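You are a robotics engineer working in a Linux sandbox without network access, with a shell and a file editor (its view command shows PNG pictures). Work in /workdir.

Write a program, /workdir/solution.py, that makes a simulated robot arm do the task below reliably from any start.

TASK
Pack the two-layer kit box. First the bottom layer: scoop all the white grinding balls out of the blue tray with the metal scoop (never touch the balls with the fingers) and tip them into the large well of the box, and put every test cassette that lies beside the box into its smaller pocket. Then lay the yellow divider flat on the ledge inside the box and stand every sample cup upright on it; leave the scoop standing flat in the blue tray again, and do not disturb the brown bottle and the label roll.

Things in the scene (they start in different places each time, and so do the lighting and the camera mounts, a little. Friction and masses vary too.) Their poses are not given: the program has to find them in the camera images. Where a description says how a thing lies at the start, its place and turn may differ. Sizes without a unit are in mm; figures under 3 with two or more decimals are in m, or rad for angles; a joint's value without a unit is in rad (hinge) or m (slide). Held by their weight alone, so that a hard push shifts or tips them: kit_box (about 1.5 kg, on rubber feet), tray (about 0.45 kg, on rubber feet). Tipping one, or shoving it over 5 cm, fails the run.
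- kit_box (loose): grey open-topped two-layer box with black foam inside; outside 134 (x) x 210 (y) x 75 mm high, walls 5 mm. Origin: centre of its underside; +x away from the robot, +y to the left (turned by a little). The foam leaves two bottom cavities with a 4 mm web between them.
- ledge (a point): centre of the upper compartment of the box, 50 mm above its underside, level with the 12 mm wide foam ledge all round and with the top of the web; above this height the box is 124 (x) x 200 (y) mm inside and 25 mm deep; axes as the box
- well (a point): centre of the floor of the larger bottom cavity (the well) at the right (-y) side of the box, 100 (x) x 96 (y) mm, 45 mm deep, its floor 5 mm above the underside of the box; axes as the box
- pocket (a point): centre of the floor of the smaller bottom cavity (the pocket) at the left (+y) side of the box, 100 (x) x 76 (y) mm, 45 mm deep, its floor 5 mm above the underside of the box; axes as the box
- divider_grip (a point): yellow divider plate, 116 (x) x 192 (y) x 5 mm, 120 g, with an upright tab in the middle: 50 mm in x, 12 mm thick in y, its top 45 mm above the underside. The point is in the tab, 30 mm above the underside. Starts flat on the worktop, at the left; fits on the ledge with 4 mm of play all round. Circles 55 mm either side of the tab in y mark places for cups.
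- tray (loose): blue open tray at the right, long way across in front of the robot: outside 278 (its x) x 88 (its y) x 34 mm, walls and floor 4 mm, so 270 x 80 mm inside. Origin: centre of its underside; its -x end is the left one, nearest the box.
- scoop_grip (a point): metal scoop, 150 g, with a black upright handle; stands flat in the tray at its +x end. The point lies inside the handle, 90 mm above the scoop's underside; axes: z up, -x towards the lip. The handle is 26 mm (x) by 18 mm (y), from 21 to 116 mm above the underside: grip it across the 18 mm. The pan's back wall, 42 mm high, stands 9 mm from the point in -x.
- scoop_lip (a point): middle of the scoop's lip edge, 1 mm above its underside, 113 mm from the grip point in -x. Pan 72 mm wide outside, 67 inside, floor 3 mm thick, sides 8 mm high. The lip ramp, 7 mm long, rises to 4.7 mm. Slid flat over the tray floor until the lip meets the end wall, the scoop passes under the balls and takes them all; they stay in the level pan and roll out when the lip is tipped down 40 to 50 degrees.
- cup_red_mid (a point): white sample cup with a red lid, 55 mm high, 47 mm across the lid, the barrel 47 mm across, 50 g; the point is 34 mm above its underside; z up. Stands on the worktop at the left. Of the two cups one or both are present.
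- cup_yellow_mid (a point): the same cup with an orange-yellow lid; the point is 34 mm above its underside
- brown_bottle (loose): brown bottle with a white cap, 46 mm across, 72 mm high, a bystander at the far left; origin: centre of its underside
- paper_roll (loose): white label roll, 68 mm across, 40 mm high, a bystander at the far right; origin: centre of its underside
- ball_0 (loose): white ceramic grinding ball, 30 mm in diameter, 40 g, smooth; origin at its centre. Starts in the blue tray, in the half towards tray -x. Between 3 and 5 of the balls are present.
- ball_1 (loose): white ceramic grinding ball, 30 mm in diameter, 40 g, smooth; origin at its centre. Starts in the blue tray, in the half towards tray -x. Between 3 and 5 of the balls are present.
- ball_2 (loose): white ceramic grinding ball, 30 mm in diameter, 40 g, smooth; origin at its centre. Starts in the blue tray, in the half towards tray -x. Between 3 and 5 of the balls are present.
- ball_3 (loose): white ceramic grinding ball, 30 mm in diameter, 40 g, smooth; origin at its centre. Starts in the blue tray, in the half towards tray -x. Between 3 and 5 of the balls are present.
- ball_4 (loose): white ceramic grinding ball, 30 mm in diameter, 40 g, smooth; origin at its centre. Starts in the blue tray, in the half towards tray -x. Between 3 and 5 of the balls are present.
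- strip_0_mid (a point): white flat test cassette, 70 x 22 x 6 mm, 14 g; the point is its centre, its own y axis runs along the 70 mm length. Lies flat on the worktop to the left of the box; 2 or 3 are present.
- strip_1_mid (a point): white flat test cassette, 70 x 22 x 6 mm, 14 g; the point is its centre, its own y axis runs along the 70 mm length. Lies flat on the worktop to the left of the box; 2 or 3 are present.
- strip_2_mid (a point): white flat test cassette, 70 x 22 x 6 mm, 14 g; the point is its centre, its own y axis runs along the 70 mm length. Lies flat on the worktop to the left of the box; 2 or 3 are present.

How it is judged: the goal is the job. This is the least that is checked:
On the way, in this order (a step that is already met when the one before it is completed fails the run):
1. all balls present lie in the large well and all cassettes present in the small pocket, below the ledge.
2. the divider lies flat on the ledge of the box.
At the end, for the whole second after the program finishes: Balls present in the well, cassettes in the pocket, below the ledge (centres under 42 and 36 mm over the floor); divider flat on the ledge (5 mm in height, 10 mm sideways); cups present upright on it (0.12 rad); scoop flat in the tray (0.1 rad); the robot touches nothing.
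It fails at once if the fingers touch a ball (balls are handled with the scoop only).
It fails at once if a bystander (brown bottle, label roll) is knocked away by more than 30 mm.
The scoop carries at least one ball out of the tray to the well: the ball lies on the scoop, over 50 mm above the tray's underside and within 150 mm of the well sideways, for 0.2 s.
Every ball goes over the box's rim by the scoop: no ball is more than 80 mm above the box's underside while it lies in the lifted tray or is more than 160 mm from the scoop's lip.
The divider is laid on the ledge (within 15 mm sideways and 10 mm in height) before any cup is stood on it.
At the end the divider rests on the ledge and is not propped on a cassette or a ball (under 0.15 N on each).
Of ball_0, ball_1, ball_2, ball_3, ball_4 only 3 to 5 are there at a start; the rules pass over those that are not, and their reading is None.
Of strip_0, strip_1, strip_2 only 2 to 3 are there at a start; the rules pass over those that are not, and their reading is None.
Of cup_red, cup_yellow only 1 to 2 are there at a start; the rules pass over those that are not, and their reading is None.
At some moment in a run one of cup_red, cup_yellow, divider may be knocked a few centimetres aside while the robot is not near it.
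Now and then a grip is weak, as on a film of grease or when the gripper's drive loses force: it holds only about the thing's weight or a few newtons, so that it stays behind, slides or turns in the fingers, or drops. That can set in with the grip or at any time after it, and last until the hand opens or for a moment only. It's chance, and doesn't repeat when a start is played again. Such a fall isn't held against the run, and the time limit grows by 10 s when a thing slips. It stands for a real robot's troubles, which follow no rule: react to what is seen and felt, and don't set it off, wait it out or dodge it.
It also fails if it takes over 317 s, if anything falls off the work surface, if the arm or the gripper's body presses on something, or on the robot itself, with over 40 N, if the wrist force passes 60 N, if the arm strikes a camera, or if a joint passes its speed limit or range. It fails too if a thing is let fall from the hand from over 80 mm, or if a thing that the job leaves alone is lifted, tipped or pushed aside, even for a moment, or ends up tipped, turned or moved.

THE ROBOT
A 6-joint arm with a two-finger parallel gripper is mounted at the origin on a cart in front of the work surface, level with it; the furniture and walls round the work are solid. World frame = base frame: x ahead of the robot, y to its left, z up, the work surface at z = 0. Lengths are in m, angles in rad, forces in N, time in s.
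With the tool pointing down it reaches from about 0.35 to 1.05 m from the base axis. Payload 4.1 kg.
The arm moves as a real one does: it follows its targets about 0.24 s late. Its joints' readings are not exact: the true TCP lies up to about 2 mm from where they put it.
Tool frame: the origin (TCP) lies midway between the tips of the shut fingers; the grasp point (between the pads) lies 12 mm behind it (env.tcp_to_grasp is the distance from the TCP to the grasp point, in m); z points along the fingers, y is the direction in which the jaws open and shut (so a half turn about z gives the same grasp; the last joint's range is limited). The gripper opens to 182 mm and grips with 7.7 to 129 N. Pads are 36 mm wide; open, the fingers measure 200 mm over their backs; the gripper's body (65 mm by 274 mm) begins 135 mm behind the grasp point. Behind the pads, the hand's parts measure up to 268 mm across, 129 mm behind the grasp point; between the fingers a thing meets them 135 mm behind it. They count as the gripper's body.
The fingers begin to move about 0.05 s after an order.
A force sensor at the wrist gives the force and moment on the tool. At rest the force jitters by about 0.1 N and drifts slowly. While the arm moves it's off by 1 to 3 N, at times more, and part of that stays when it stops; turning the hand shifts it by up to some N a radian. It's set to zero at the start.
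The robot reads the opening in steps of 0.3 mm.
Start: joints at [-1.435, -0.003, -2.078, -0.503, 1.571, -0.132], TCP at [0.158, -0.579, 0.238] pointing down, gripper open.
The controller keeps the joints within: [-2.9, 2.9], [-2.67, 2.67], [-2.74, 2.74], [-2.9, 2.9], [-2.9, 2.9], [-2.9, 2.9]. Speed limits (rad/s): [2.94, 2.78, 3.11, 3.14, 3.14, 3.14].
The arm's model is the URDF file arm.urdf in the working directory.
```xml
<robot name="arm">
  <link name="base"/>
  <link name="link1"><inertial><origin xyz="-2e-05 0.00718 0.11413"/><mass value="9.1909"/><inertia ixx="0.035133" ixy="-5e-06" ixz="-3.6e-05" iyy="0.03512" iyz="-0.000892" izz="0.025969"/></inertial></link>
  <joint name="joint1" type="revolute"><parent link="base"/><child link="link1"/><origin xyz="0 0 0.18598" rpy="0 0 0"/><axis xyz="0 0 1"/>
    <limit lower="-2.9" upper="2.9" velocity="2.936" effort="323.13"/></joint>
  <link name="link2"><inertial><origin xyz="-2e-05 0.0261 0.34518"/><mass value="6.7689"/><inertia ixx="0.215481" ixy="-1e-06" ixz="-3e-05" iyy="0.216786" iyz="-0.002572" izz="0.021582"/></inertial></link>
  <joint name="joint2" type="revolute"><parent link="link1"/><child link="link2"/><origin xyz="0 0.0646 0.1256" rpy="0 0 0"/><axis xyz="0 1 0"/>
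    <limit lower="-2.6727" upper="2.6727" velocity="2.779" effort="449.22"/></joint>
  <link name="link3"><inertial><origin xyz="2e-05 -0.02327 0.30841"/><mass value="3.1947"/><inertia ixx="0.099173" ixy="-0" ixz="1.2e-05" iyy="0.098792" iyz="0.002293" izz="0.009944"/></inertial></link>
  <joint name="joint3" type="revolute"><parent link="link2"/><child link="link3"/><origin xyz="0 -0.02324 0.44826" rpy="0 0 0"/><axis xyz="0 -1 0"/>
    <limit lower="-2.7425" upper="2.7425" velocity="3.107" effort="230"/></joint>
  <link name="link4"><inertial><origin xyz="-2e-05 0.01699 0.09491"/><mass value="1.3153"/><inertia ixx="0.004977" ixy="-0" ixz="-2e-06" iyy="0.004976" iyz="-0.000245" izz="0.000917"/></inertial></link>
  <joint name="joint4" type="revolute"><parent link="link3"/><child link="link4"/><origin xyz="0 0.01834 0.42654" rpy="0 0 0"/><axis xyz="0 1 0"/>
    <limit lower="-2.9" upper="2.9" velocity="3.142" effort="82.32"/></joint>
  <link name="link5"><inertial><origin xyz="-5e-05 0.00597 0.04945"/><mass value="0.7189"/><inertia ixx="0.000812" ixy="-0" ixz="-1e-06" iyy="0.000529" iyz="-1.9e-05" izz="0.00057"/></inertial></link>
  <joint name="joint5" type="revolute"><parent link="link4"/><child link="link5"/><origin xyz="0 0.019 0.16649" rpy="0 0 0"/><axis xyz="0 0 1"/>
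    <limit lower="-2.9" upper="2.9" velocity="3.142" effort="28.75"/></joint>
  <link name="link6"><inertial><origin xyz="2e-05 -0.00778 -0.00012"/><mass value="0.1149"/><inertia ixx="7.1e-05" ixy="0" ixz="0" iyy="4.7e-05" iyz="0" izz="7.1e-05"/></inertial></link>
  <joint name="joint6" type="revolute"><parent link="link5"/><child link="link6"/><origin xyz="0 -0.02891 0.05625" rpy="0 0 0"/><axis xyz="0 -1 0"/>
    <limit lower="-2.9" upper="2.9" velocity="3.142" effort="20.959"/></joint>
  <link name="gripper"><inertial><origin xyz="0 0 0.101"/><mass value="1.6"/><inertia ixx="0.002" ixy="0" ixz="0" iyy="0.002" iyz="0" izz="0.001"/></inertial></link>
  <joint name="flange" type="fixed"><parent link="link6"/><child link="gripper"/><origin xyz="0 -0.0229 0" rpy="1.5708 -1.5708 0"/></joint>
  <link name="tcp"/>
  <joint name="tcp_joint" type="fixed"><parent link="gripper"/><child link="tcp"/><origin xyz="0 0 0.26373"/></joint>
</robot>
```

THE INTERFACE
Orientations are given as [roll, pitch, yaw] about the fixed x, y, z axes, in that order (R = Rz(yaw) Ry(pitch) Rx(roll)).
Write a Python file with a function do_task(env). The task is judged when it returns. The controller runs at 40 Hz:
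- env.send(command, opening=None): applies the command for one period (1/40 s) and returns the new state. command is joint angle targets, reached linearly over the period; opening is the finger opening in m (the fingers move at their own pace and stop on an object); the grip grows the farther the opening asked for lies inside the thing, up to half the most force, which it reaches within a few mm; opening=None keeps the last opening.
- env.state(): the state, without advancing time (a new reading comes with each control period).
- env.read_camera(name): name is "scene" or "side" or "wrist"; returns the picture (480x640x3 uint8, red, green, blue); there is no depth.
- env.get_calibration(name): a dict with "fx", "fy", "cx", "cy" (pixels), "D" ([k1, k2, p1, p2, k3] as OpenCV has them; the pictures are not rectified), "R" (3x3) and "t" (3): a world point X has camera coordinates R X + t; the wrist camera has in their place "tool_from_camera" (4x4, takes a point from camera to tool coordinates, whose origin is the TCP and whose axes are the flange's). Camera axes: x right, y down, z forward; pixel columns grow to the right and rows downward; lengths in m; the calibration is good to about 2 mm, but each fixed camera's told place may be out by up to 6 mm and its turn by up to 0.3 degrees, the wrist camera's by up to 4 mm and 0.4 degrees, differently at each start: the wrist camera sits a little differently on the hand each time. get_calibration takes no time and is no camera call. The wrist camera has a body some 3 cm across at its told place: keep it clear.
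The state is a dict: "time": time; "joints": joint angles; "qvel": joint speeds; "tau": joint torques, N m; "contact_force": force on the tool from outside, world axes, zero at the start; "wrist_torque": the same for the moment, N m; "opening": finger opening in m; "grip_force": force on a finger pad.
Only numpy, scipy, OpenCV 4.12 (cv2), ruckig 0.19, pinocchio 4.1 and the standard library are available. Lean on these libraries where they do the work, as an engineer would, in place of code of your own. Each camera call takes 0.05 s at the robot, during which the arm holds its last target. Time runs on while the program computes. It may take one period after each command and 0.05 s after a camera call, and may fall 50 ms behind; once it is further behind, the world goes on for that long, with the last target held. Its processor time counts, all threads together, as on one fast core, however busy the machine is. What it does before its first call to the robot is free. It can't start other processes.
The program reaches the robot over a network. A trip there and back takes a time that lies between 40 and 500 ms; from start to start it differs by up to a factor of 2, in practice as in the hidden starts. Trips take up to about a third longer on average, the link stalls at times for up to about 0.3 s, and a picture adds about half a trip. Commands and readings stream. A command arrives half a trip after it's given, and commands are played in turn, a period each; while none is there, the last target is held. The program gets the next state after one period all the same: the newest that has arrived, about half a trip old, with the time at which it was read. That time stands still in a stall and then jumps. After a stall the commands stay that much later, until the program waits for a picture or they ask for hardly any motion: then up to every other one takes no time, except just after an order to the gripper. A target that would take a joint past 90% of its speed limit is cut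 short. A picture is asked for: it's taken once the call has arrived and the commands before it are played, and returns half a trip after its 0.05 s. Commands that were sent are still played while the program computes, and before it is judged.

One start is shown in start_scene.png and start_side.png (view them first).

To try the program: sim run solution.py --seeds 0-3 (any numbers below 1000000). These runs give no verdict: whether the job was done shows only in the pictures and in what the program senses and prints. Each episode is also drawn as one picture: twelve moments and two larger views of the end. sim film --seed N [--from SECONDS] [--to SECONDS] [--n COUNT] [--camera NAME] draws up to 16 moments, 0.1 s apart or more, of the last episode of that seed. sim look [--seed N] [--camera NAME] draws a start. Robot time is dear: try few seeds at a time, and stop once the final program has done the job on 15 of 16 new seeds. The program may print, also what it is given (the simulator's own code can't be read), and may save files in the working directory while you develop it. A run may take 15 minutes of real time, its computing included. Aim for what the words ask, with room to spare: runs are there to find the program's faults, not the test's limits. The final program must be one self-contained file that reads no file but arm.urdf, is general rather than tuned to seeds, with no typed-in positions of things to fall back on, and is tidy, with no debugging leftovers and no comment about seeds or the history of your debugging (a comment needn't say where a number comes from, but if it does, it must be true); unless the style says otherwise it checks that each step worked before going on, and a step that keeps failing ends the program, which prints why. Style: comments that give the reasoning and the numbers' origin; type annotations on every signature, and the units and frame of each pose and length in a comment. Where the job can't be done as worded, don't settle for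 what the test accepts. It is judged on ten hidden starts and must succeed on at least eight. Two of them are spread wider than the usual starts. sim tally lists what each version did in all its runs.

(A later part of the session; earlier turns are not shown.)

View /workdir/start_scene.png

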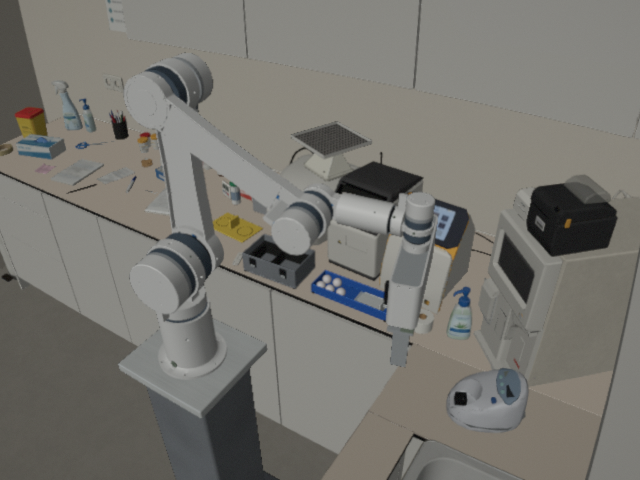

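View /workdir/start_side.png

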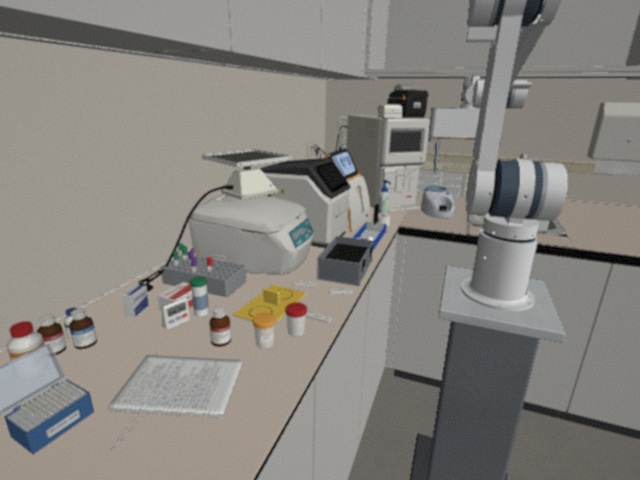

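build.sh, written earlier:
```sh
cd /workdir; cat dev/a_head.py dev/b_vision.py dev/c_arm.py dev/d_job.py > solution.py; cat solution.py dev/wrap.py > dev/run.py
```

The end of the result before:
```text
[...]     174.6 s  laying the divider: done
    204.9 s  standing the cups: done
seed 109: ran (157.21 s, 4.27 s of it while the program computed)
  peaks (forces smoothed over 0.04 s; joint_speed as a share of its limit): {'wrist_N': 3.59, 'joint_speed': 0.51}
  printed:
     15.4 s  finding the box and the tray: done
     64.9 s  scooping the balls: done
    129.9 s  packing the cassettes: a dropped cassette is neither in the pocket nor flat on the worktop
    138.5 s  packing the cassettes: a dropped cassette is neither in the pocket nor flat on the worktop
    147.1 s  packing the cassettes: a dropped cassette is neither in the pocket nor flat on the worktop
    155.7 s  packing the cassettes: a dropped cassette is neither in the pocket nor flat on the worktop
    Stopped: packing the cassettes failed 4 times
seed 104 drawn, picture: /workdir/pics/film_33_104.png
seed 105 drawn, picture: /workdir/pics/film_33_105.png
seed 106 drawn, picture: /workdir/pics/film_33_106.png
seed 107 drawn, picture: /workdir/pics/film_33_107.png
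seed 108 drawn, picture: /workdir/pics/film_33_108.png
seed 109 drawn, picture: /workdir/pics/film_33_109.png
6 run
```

```bash
cd /workdir; sim film --seed 105 --from 106 --to 121 --n 16 --camera wrist; sim film --seed 107 --from 112 --to 142 --n 16 --camera wrist; sim film --seed 108 --from 90 --to 118 --n 16 --camera wrist; sim film --seed 109 --from 66 --to 130 --n 16 --camera wrist
```

```text
picture: /workdir/pics/part_3_105.png
picture: /workdir/pics/part_4_107.png
picture: /workdir/pics/part_5_108.png
picture: /workdir/pics/part_6_109.png
```

View /workdir/pics/part_3_105.png

View /workdir/pics/part_4_107.png

View /workdir/pics/part_5_108.png

View /workdir/pics/part_6_109.png

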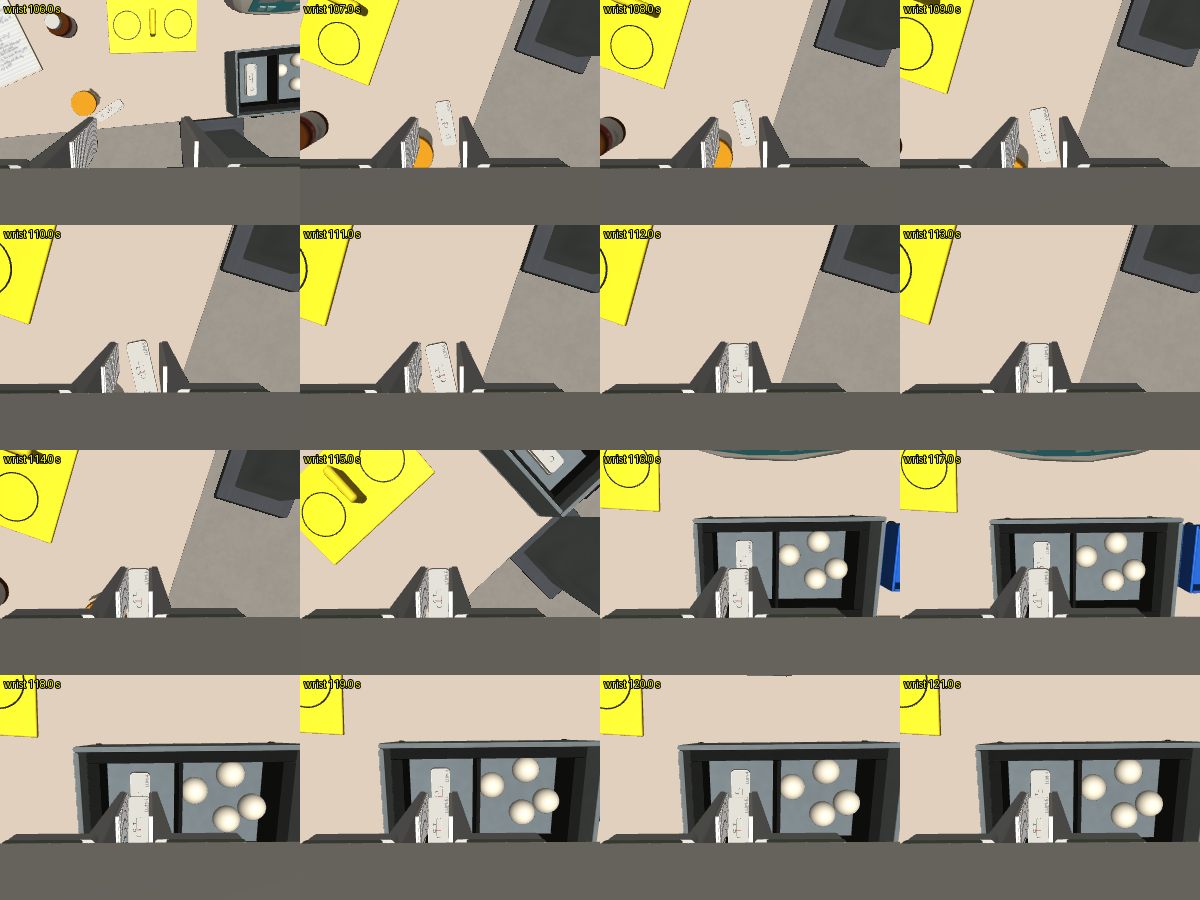

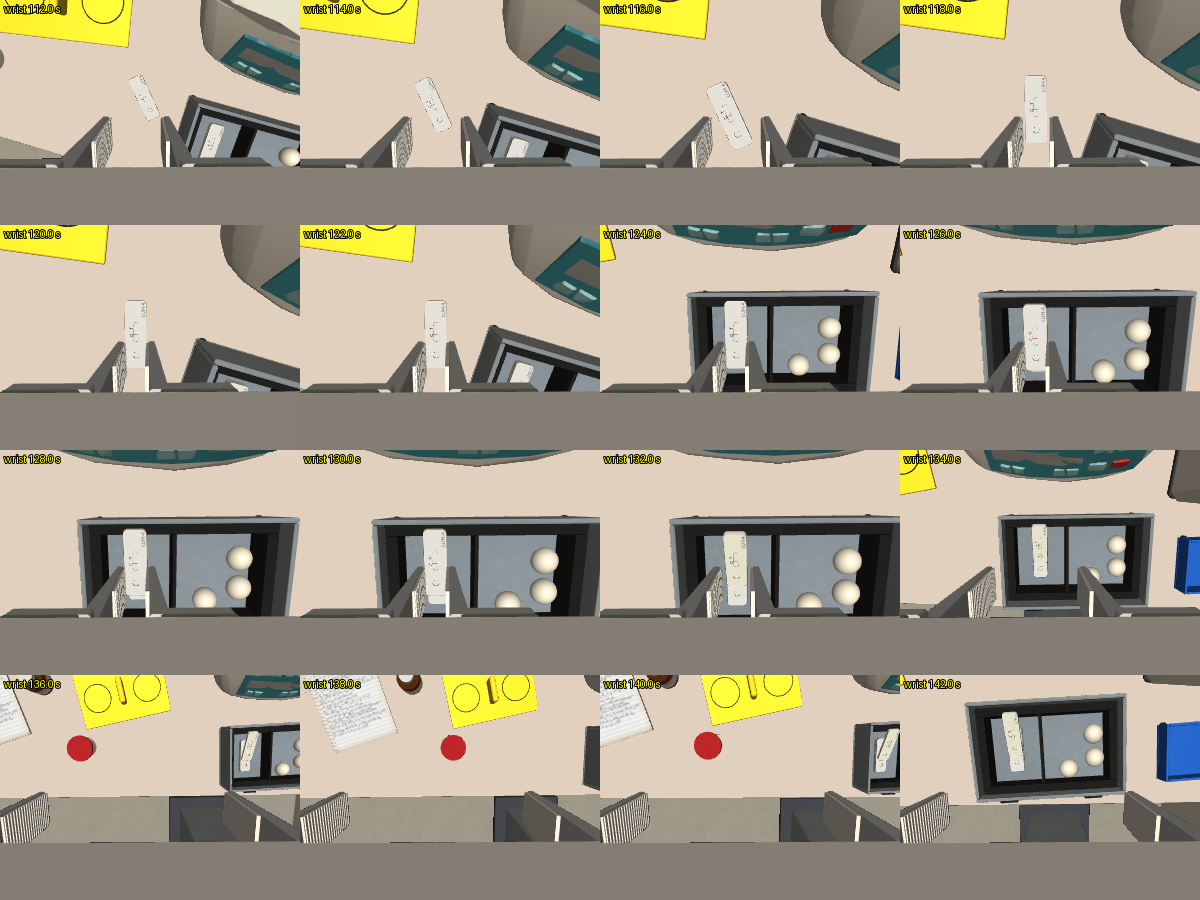

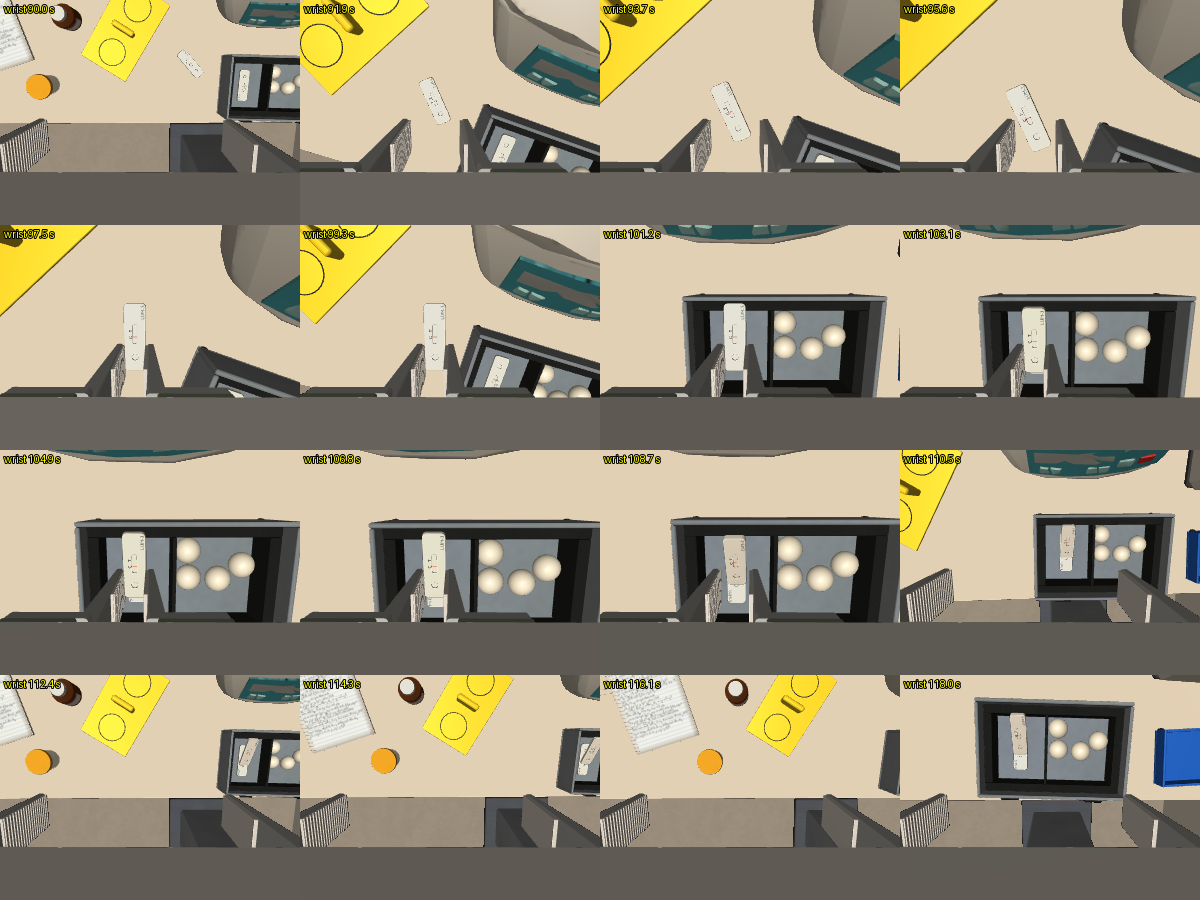

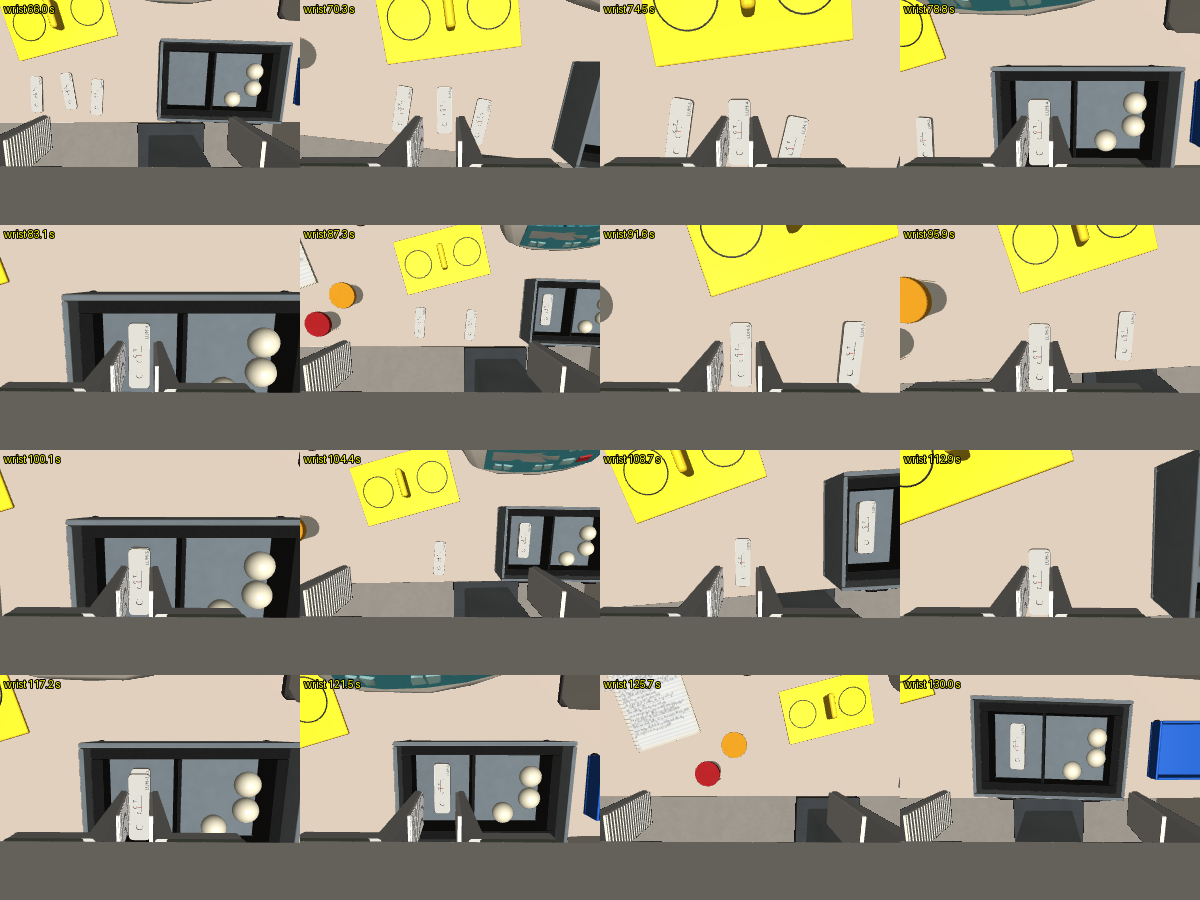

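```bash
cd /workdir; python - <<'E'
import sys
sys.path.insert(0,'/workdir/dev'); from ed import Ed
Ed('d_job.py').r("""        yield Grip(frame(*tool[:2, 3], 0.0, yaw), tool, opening, width, cost)
""","""        # Closing swings it about the point between the pads, so it keeps its offset along its length.
        offset = relative(frame(*tool[:2, 3], 0.0, yaw), cassette)[0, 3] / np.cos(skew)
        yield Grip(frame(*tool[:2, 3], 0.0, yaw) @ frame(offset), tool, opening, width, cost)
""").w()
E
sh dev/build.sh; cat dev/off.py; sim run dev/run.py --seeds 107,109
```

```text
import sys;sys.path.insert(0,'/workdir/dev');sys.path.insert(0,'/workdir')
from solution import *
from lib import fk
import pickle,rec
from mont import mont
cv2.setNumThreads(1)
np.set_printoptions(precision=3,suppress=True,linewidth=150)
def views(tag):
    d=rec.read(tag);out={}
    for n,im,s,seat in d['shots']:
        L=Lens(d['cal']['wrist']);L.seat=seat;out[round(s['time'],1)]=View(L,im,fk(s['joints']),s['opening'])
    return out
def near(V,t): return V[min(V,key=lambda k:abs(k-t))]
def show(v,items=()):
    im=v.rgb.copy();im[v.seen==0]*=[1,.7,.7];im=im.astype('u1')
    for model,pose in items:
        for o in model:
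            m=match_edges(v,o,pose,2.5)
            if len(m.points):
              for p in v.project(transform(pose,m.points)):cv2.circle(im,tuple((p*16).round().astype(int)),12,(0,255,0),-1,16,4)
    return im
P=lambda T:None if T is None else np.r_[T[:3,3]*1e3,np.degrees(pin.rpy.matrixToRpy(T[:3,:3]))].round(1)
seed 107: ran (209.99 s, 3.21 s of it while the program computed)
  peaks (forces smoothed over 0.04 s; joint_speed as a share of its limit): {'wrist_N': 3.31, 'joint_speed': 0.51}
  printed:
    tag 594629
        survey 16.2 ([469.7, 29.6, 0.0, 0.0, -0.0, 2.9], [470.8, -288.2, 0.0, 0.0, 0.0, -85.9], [-1.9, -2.4, 0.1, -0.4, 0.3, 0.5])
     16.2 s  finding the box and the tray: done
        look_at_scoop 18.0 ([107.8, 0.7, 4.0, 0.0, 0.0, -0.6], 3)
        take 23.9 ([473.2, -396.0, 79.0, 180.0, -0.0, 3.5], 50, 0.0, 25.7)
        seen_hold 24.3 [-0.7, 0.1, -0.0, 0.0, 0.0, -0.0]
        seen_hold 32.4 [0.0, -0.1, -0.0, 0.0, 0.0, -0.3]
        seen_hold 32.4 [-0.0, -0.0, 0.0, 0.0, 0.0, 0.0]
        seen_hold 34.3 [-0.0, 0.0, -0.2, 0.0, 0.0, 0.0]
        touch_down 41.5 None
        seen_hold 53.4 [0.0, 0.0, -0.8, 0.0, -0.0, 0.0]
        touch_down 61.0 None
        look_at_scoop 65.5 ([97.8, 0.1, 4.0, -0.0, -0.0, 0.0], 0)
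     68.4 s  scooping the balls: done
        take 78.0 ([430.5, 223.4, 2.3, 180.0, -0.0, 31.9], 34, 0.0, 21.2)
        take 97.2 ([486.5, 316.1, 2.3, -180.0, 0.0, -7.6], 34, 0.0, 21.2)
        take 117.1 ([490.0, 187.8, 2.3, 180.0, -0.0, 20.1], 51, 0.36, 20.9)
    118.7 s  packing the cassettes: it slipped out of the fingers
        take 130.5 ([508.3, 195.4, 2.3, 180.0, -0.0, 6.9], 42, 0.1, 21.2)
    148.4 s  packing the cassettes: done
        is_on_ledge 152.0 [151.8, 316.4, 0.0, 0.0, -0.0, 9.1]
        take 159.1 ([605.4, 353.2, 20.0, -180.0, 0.0, -78.0], 74, 0.1, 49.5)
        seen_hold 159.6 [0.6, -1.8, 0.0, 0.0, 0.0, 0.0]
        seen_hold 159.6 [-0.0, 0.0, -0.9, 0.0, -0.0, 0.0]
        seen_hold 162.1 [0.0, -0.0, -0.9, 0.0, 0.0, 0.0]
        seen_hold 166.9 [-0.0, -0.3, -0.7, 0.0, 0.0, -0.0]
        touch_down 174.0 None
        is_on_ledge 179.3 [0.0, 2.3, 50.3, -0.1, 0.8, 0.1]
    179.3 s  laying the divider: done
        cups_on_divider 179.8 []
        take 191.1 ([489.4, 436.8, 22.0, 180.0, -0.0, 0.0], 65, 0.0, 46.0)
        seen_hold 191.5 [3.7, 0.4, -0.0, 0.0, -0.0, 0.1]
        seen_hold 191.5 [-0.0, 0.0, 0.1, 0.0, 0.0, 0.0]
        seen_hold 194.2 [-0.0, 0.0, 0.1, 0.0, 0.0, 0.0]
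        touch_down 204.2 None
        cups_on_divider 208.6 [[-2.1, -54.4]]
    208.6 s  standing the cups: done
seed 109: ran (158.31 s, 4.62 s of it while the program computed)
  peaks (forces smoothed over 0.04 s; joint_speed as a share of its limit): {'wrist_N': 3.63, 'joint_speed': 0.51}
  printed:
    tag 370950
        survey 15.4 ([458.2, -5.9, 0.0, 0.0, 0.0, -1.8], [455.8, -306.4, 0.0, 0.0, 0.0, -89.8], [-4.1, -1.8, 2.5, -0.4, 0.0, -0.1])
     15.4 s  finding the box and the tray: done
        look_at_scoop 17.1 ([112.2, 1.9, 4.0, 0.0, 0.0, -0.0], 3)
        take 22.9 ([452.1, -418.6, 79.0, 180.0, -0.0, 0.2], 50, 0.0, 25.7)
        seen_hold 23.2 [-0.6, -0.4, -0.0, 0.0, 0.0, -0.1]
        seen_hold 31.2 [0.0, 0.3, -0.0, 0.0, 0.0, -0.1]
        seen_hold 31.2 [-0.0, -0.0, -0.0, 0.0, -0.0, 0.0]
        seen_hold 32.9 [0.0, -0.0, -0.3, 0.0, -0.0, 0.0]
        touch_down 39.4 None
        seen_hold 51.0 [-0.0, 0.0, -0.9, -0.0, 0.0, 0.0]
        touch_down 57.7 None
        look_at_scoop 62.2 ([97.8, 0.0, 4.0, 0.0, 0.0, -0.1], 0)
     64.9 s  scooping the balls: done
        take 74.7 ([435.7, 270.6, 2.3, 180.0, -0.0, 6.3], 34, 0.0, 21.2)
        take 93.4 ([430.0, 333.0, 2.3, -180.0, 0.0, -3.6], 34, 0.0, 21.2)
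        take 112.0 ([424.3, 216.2, 2.3, -180.0, 0.0, -5.2], 34, 0.0, 21.2)
    130.0 s  packing the cassettes: a dropped cassette is neither in the pocket nor flat on the worktop
    139.4 s  packing the cassettes: a dropped cassette is neither in the pocket nor flat on the worktop
    148.1 s  packing the cassettes: a dropped cassette is neither in the pocket nor flat on the worktop
    156.8 s  packing the cassettes: a dropped cassette is neither in the pocket nor flat on the worktop
    Stopped: packing the cassettes failed 4 times
seed 107 drawn, picture: /workdir/pics/film_35_107.png
seed 109 drawn, picture: /workdir/pics/film_35_109.png
2 run
```

```bash
cd /workdir; cat > dev/t.py <<'E'
from off import *
V=views('370950');box=frame(.4582,-.0059,0,np.radians(-1.8));ims=[]
for t,v in V.items():
    if abs(v.tool[2,3]-.32)<.003 and t<131:
        w=find_worktop(v,box);print(t,[P(c)[[0,1,5]] for c in w.cassettes],[round(fit(v,CASSETTE,c,reaches=(2.5,))[1],2) for c in w.cassettes])
        ims.append(show(v,[(CASSETTE,c) for c in w.cassettes]))
ims=ims[:6]+[ims[0]*0]*(6-len(ims))
cv2.imwrite('/workdir/dev/z2.png',np.vstack([np.hstack(ims[:3]),np.hstack(ims[3:])])[...,::-1])
E
python dev/t.py; python dev/rec.py 594629 113 120; sim film --seed 107 --from 115 --to 119.5 --n 16 --camera wrist
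```

View /workdir/dev/z2.png

View /workdir/dev/plot.png

```text
67.5 [array([435.7, 270.6, -83.7]), array([430. , 333. , -93.6]), array([424.2, 216.2, -95.1])] [np.float64(1.0), np.float64(1.0), np.float64(1.0)]
86.7 [array([430. , 333. , -93.6]), array([424.3, 216.2, -95.1])] [np.float64(1.0), np.float64(0.98)]
105.5 [array([424.3, 216.2,  84.8]), array([550.6, 580.5, -73. ])] [np.float64(1.0), np.float64(0.83)]
123.8 [array([550.5, 580.8, -73. ])] [np.float64(0.85)]
126.4 [] []
picture: /workdir/pics/part_7_107.png
```

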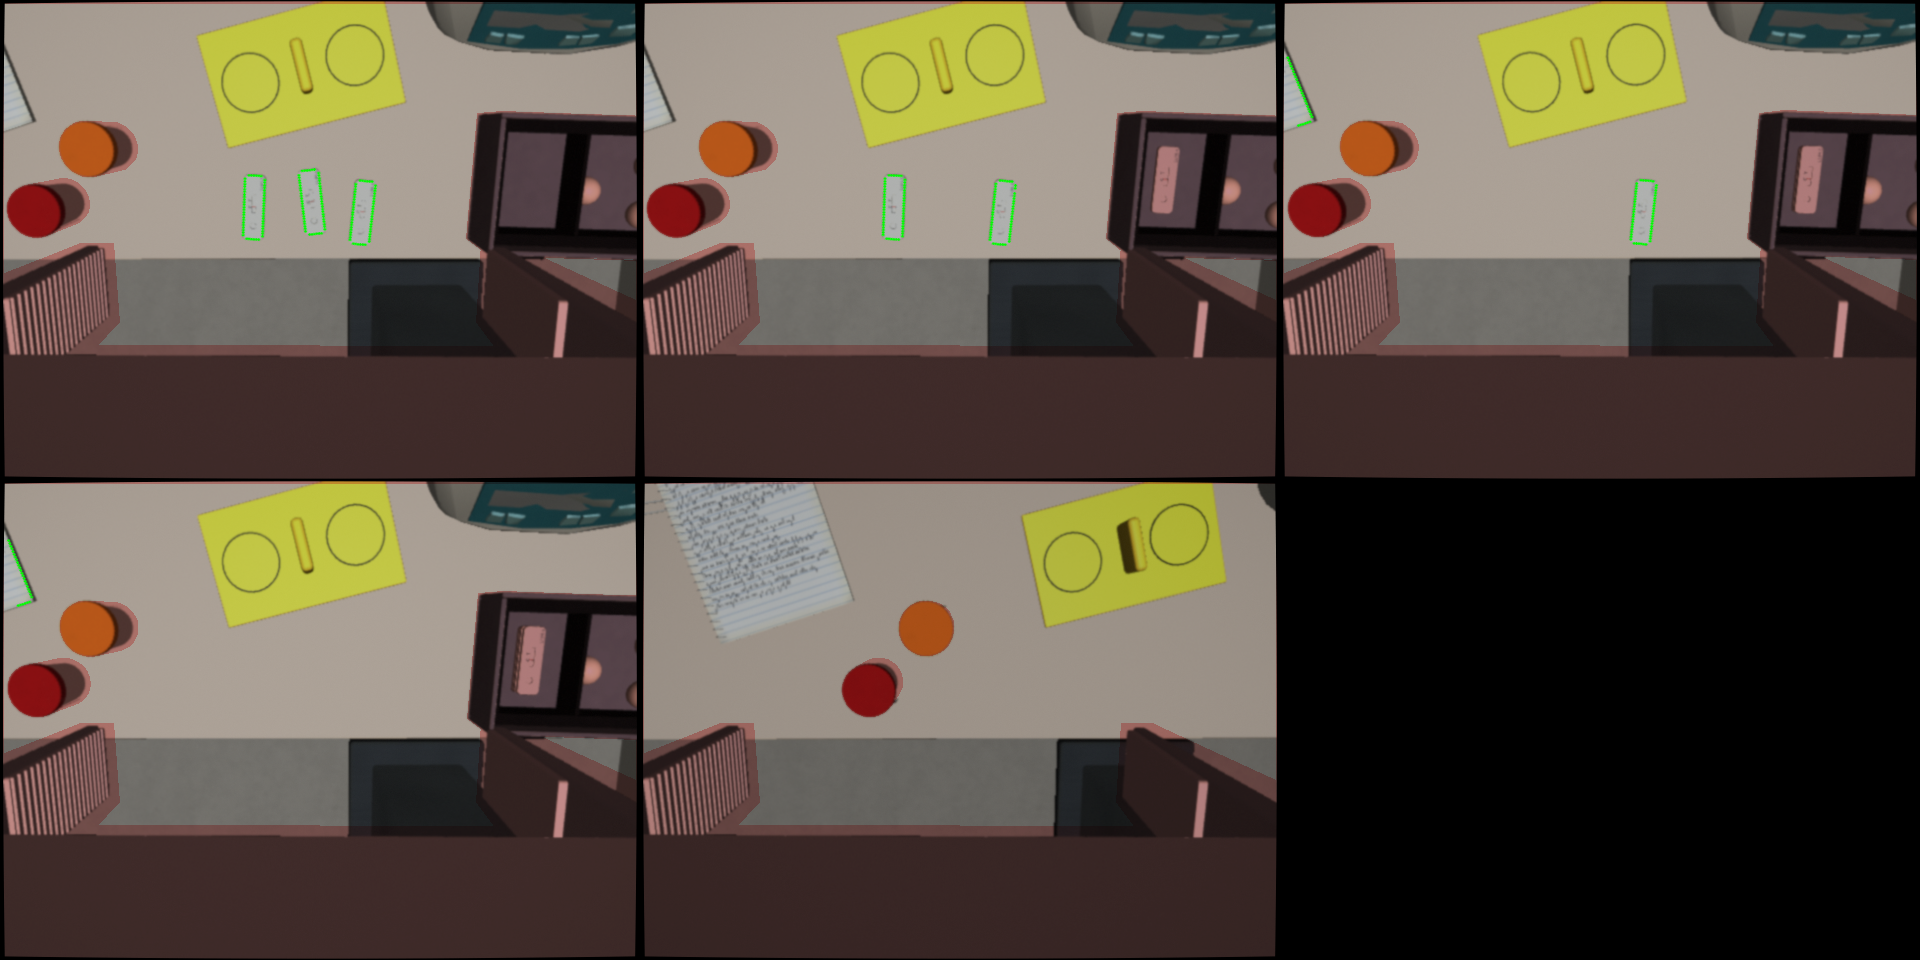

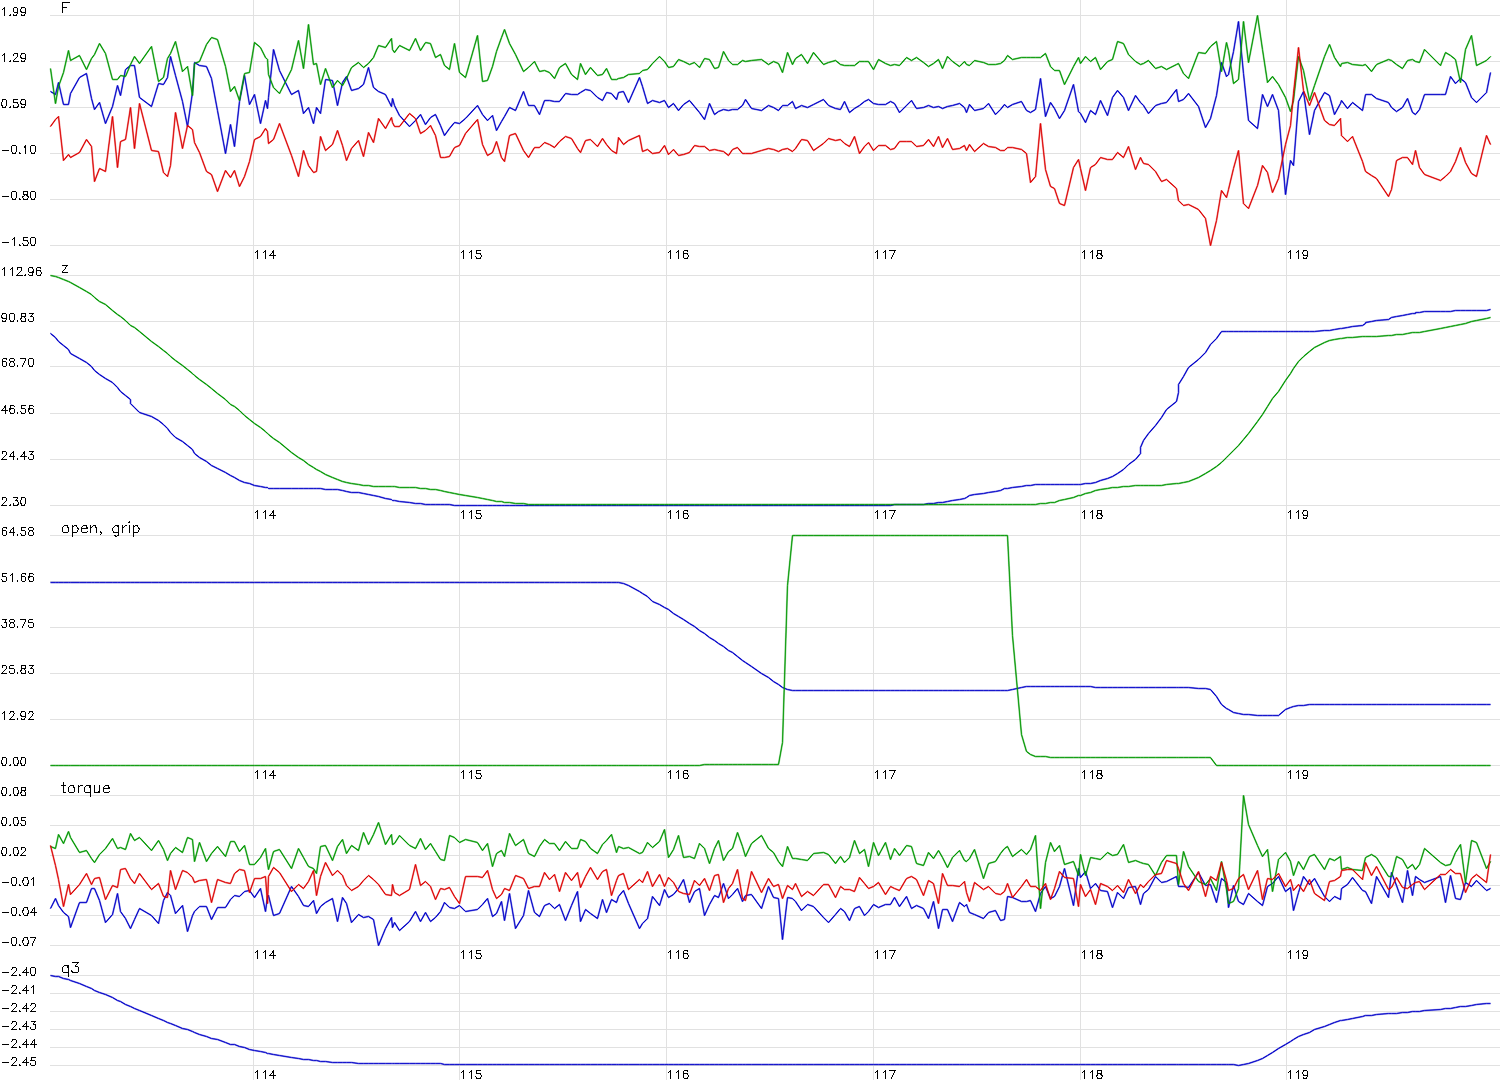

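```bash
cd /workdir; python - <<'E'
import sys
sys.path.insert(0,'/workdir/dev'); from ed import Ed
Ed('b_vision.py').r("""        if agreement > 0.65 and apart and coverage(bare, halos[best])[row, column] > 0.2:
""","""        # The picture's border can cut a corner of the notebook down to a cassette's size.
        whole = view.contains(transform(pose, prism(rectangle(CASSETTE_SIZE), 0.0, CASSETTE_THICKNESS)))
        if agreement > 0.65 and apart and whole and coverage(bare, halos[best])[row, column] > 0.2:
""").r('''    def hide(self, pose: Array, corners: Array) -> None:
''','''    def contains(self, points: Array) -> bool:
        """Whether world points (n, 3) all lie at least 12 pixels inside the picture's border."""
        pixels = self.project(points)
        return bool(np.all((pixels > 12) & (pixels < np.array(self.seen.shape[::-1]) - 12)))

    def hide(self, pose: Array, corners: Array) -> None:
''').w()
Ed('d_job.py').r("""        self.take(grip)
        # It is let go""","""        self.take(grip)
        self.arm.move(raised(grip.tool, 0.008), SLOW)
        self.arm.settle()
        need(self.arm.is_firm(), "the grip is too weak to carry it")  # found out while a fall is still short
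        # It is let go""").r("""        self.arm.rise(CARRY_Z + 0.005)
        self.carry(self.box @ frame(0, POCKET_Y, CARRY_Z))""","""        self.arm.move(at_height(grip.tool, CARRY_Z + 0.005), 2 * CAREFUL)
        self.carry(self.box @ frame(0, POCKET_Y, CARRY_Z))""").w()
E
sh dev/build.sh; python -m pyflakes solution.py; python dev/t.py; cat dev/reg.py; python dev/reg.py | tail -60; python dev/dips.py | tail -30
```

```text
67.5 [array([435.7, 270.6, -83.7]), array([430. , 333. , -93.6]), array([424.2, 216.2, -95.1])] [np.float64(1.0), np.float64(1.0), np.float64(1.0)]
86.7 [array([430. , 333. , -93.6]), array([424.3, 216.2, -95.1])] [np.float64(1.0), np.float64(0.98)]
105.5 [array([424.3, 216.2,  84.8])] [np.float64(1.0)]
123.8 [] []
126.4 [] []
exec(open('/workdir/dev/off.py').read())
import glob,solution
ims=[]
for tag in sys.argv[1:] or [x[-10:-4] for x in sorted(glob.glob('/workdir/dev/rec/*.pkl'))]:
    V=views(tag);ts=sorted(V);box=fit(V[ts[3]],BOX,find_box(V[ts[0]]))[0];print(tag)
    for t in ts:
        v=V[t]
        if v.tool[2,3]>.29 and v.tool[1,3]>.1:
            w=find_worktop(v,box);plan=v.bench(.006);wh,bare=small_white_patches(plan)
            print('  ',t,'y%.2f'%v.tool[1,3],[(P(c)[:2].astype(int).tolist(),round(fit(v,CASSETTE,c,reaches=(2.5,))[1],2)) for c in w.cassettes],'cups',[(P(c)[:2].astype(int).tolist(),round(fit(v,LID,c,(0,1),reaches=(2.5,))[1],2)) for c in w.cups],len(w.bystanders))
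            if tag=='436612' and t>100 or tag=='460470' and t<70: ims.append(np.dstack([wh*255,bare*160,plan.rgb[...,2]*.5]).astype('u1').transpose(1,0,2)[::-1,::-1])
if ims:mont(ims,'/workdir/dev/z.png')
   68.5 y0.35 [([426, 199], np.float64(1.0)), ([527, 183], np.float64(1.0)), ([415, 429], np.float64(1.0))] cups [([499, 412], 0.0)] 1
   88.2 y0.35 [([527, 182], np.float64(1.0)), ([415, 430], np.float64(1.0))] cups [([499, 412], 0.0)] 1
   108.1 y0.35 [([415, 430], np.float64(1.0))] cups [([499, 412], 0.0)] 1
   127.6 y0.35 [] cups [([499, 412], 0.0)] 1
   163.4 y0.35 [] cups [([499, 412], 0.0)] 1
370950
   67.5 y0.27 [([435, 270], np.float64(1.0)), ([430, 333], np.float64(1.0)), ([424, 216], np.float64(1.0))] cups [([494, 481], 0.0), ([435, 537], 0.0)] 1
   86.7 y0.27 [([430, 333], np.float64(1.0)), ([424, 216], np.float64(0.98))] cups [([494, 481], 0.0), ([435, 537], 0.0)] 1
   105.5 y0.27 [([424, 216], np.float64(1.0))] cups [([494, 481], 0.0), ([435, 537], 0.0)] 1
   123.8 y0.27 [] cups [([494, 481], 0.0), ([435, 537], 0.0)] 1
   126.4 y0.46 [] cups [([494, 480], 0.0), ([435, 536], 0.0)] 1
   133.3 y0.27 [] cups [([494, 481], 0.0), ([435, 537], 0.0)] 1
   136.0 y0.46 [] cups [([494, 480], 0.0), ([435, 536], 0.0)] 1
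   142.1 y0.27 [] cups [([494, 481], 0.0), ([435, 537], 0.0)] 1
   144.5 y0.46 [] cups [([494, 480], 0.0), ([435, 536], 0.0)] 1
   150.7 y0.27 [] cups [([494, 481], 0.0), ([435, 537], 0.0)] 1
   153.3 y0.46 [] cups [([435, 536], 0.0), ([494, 480], 0.0)] 1
436612
   73.5 y0.32 [([513, 261], np.float64(1.0)), ([446, 217], np.float64(1.0))] cups [([454, 460], 0.0), ([412, 373], 0.0)] 1
   92.6 y0.32 [([446, 217], np.float64(1.0))] cups [([454, 460], 0.0), ([412, 373], 0.0)] 1
   111.1 y0.32 [] cups [([454, 460], 0.0), ([412, 373], 0.0)] 1
   113.6 y0.46 [] cups [([412, 372], 0.0), ([454, 459], 0.0)] 1
   149.3 y0.32 [] cups [([454, 460], 0.0), ([412, 373], 0.0)] 1
   175.8 y0.32 [] cups [([412, 373], 0.0)] 1
460470
   68.2 y0.37 [([463, 341], np.float64(0.98)), ([429, 273], np.float64(0.98)), ([437, 213], np.float64(0.97))] cups [([495, 494], 0.0)] 1
   87.0 y0.37 [([463, 341], np.float64(0.98)), ([437, 213], np.float64(0.98))] cups [([495, 494], 0.0)] 1
   106.0 y0.37 [([437, 213], np.float64(0.98))] cups [([496, 494], 0.0)] 1
   125.5 y0.37 [] cups [([495, 494], 0.0)] 1
   160.0 y0.37 [] cups [([496, 494], 0.0)] 1
482413
   66.0 y0.32 [([426, 212], np.float64(1.0)), ([470, 308], np.float64(1.0)), ([431, 374], np.float64(0.98))] cups [([438, 502], 0.0), ([553, 446], 0.0)] 1
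   84.7 y0.32 [([470, 308], np.float64(1.0)), ([431, 374], np.float64(0.97))] cups [([438, 502], 0.0), ([553, 446], 0.0)] 1
   103.9 y0.32 [([431, 374], np.float64(0.98))] cups [([438, 502], 0.0), ([553, 446], 0.0)] 1
   122.5 y0.32 [] cups [([438, 502], 0.0), ([553, 446], 0.0)] 1
   124.8 y0.46 [] cups [([438, 502], 0.0), ([554, 445], 0.0)] 1
   159.6 y0.32 [] cups [([438, 502], 0.0), ([553, 446], 0.0)] 1
   185.3 y0.32 [] cups [([553, 446], 0.0)] 1
500654
   72.3 y0.29 [([433, 201], np.float64(0.98)), ([559, 163], np.float64(1.0)), ([422, 289], np.float64(1.0))] cups [([456, 511], 0.0), ([472, 455], 0.0)] 1
   91.5 y0.29 [([559, 162], np.float64(1.0)), ([423, 288], np.float64(1.0))] cups [([456, 510], 0.0), ([473, 454], 0.0)] 1
   111.5 y0.29 [([559, 163], np.float64(1.0))] cups [([456, 511], 0.0), ([472, 455], 0.0)] 1
   130.3 y0.29 [] cups [([456, 511], 0.0), ([472, 455], 0.0)] 1
   133.0 y0.46 [] cups [([456, 510], 0.0), ([472, 454], 0.0)] 1
   171.1 y0.29 [] cups [([456, 511], 0.0), ([472, 455], 0.0)] 1
   199.6 y0.29 [] cups [([456, 511], 0.0)] 1
   202.1 y0.46 [] cups [([456, 510], 0.0)] 1
560359
   65.6 y0.35 [([401, 220], np.float64(1.0)), ([501, 218], np.float64(1.0))] cups [([416, 320], 0.0)] 2
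   86.6 y0.35 [([501, 218], np.float64(1.0))] cups [([416, 320], 0.0)] 2
   105.7 y0.35 [] cups [([416, 320], 0.0)] 2
   139.3 y0.35 [] cups [([416, 320], 0.0)] 2
594629
   71.2 y0.31 [([430, 223], np.float64(0.97)), ([486, 316], np.float64(1.0)), ([504, 201], np.float64(1.0))] cups [([489, 436], 0.0)] 2
   90.2 y0.31 [([486, 316], np.float64(0.98)), ([504, 201], np.float64(0.98))] cups [([489, 436], 0.0)] 2
   109.8 y0.31 [([504, 201], np.float64(0.98))] cups [([489, 436], 0.0)] 2
   123.3 y0.31 [([508, 195], np.float64(0.98))] cups [([489, 437], 0.0)] 2
   142.1 y0.31 [] cups [([489, 436], 0.0)] 2
   144.8 y0.46 [] cups [([489, 436], 0.0)] 1
   182.5 y0.31 [] cups [([489, 436], 0.0)] 2
303373 ['t=21.2 after 0.2 for 9.7 F=25.6', 't=84.1 after 5.5 for 0.3 F=29.1', 't=133.4 after 0.2 for 2.1 F=10.5']
460470 ['t=112.4 after 0.2 for 0.3 F=24.0']
482413 []
370950 []
436612 ['t=23.3 after 0.2 for 0.4 F=4.7', 't=24.6 after 0.2 for 0.3 F=28.0']
304438 []
594629 ['t=117.7 after 1.1 for 1.0 F=2.2']
338577 []
287125 []
500654 []
560359 ['t=72.0 after 0.2 for 0.4 F=1.0', 't=145.6 after 0.2 for 0.2 F=1.6']
```

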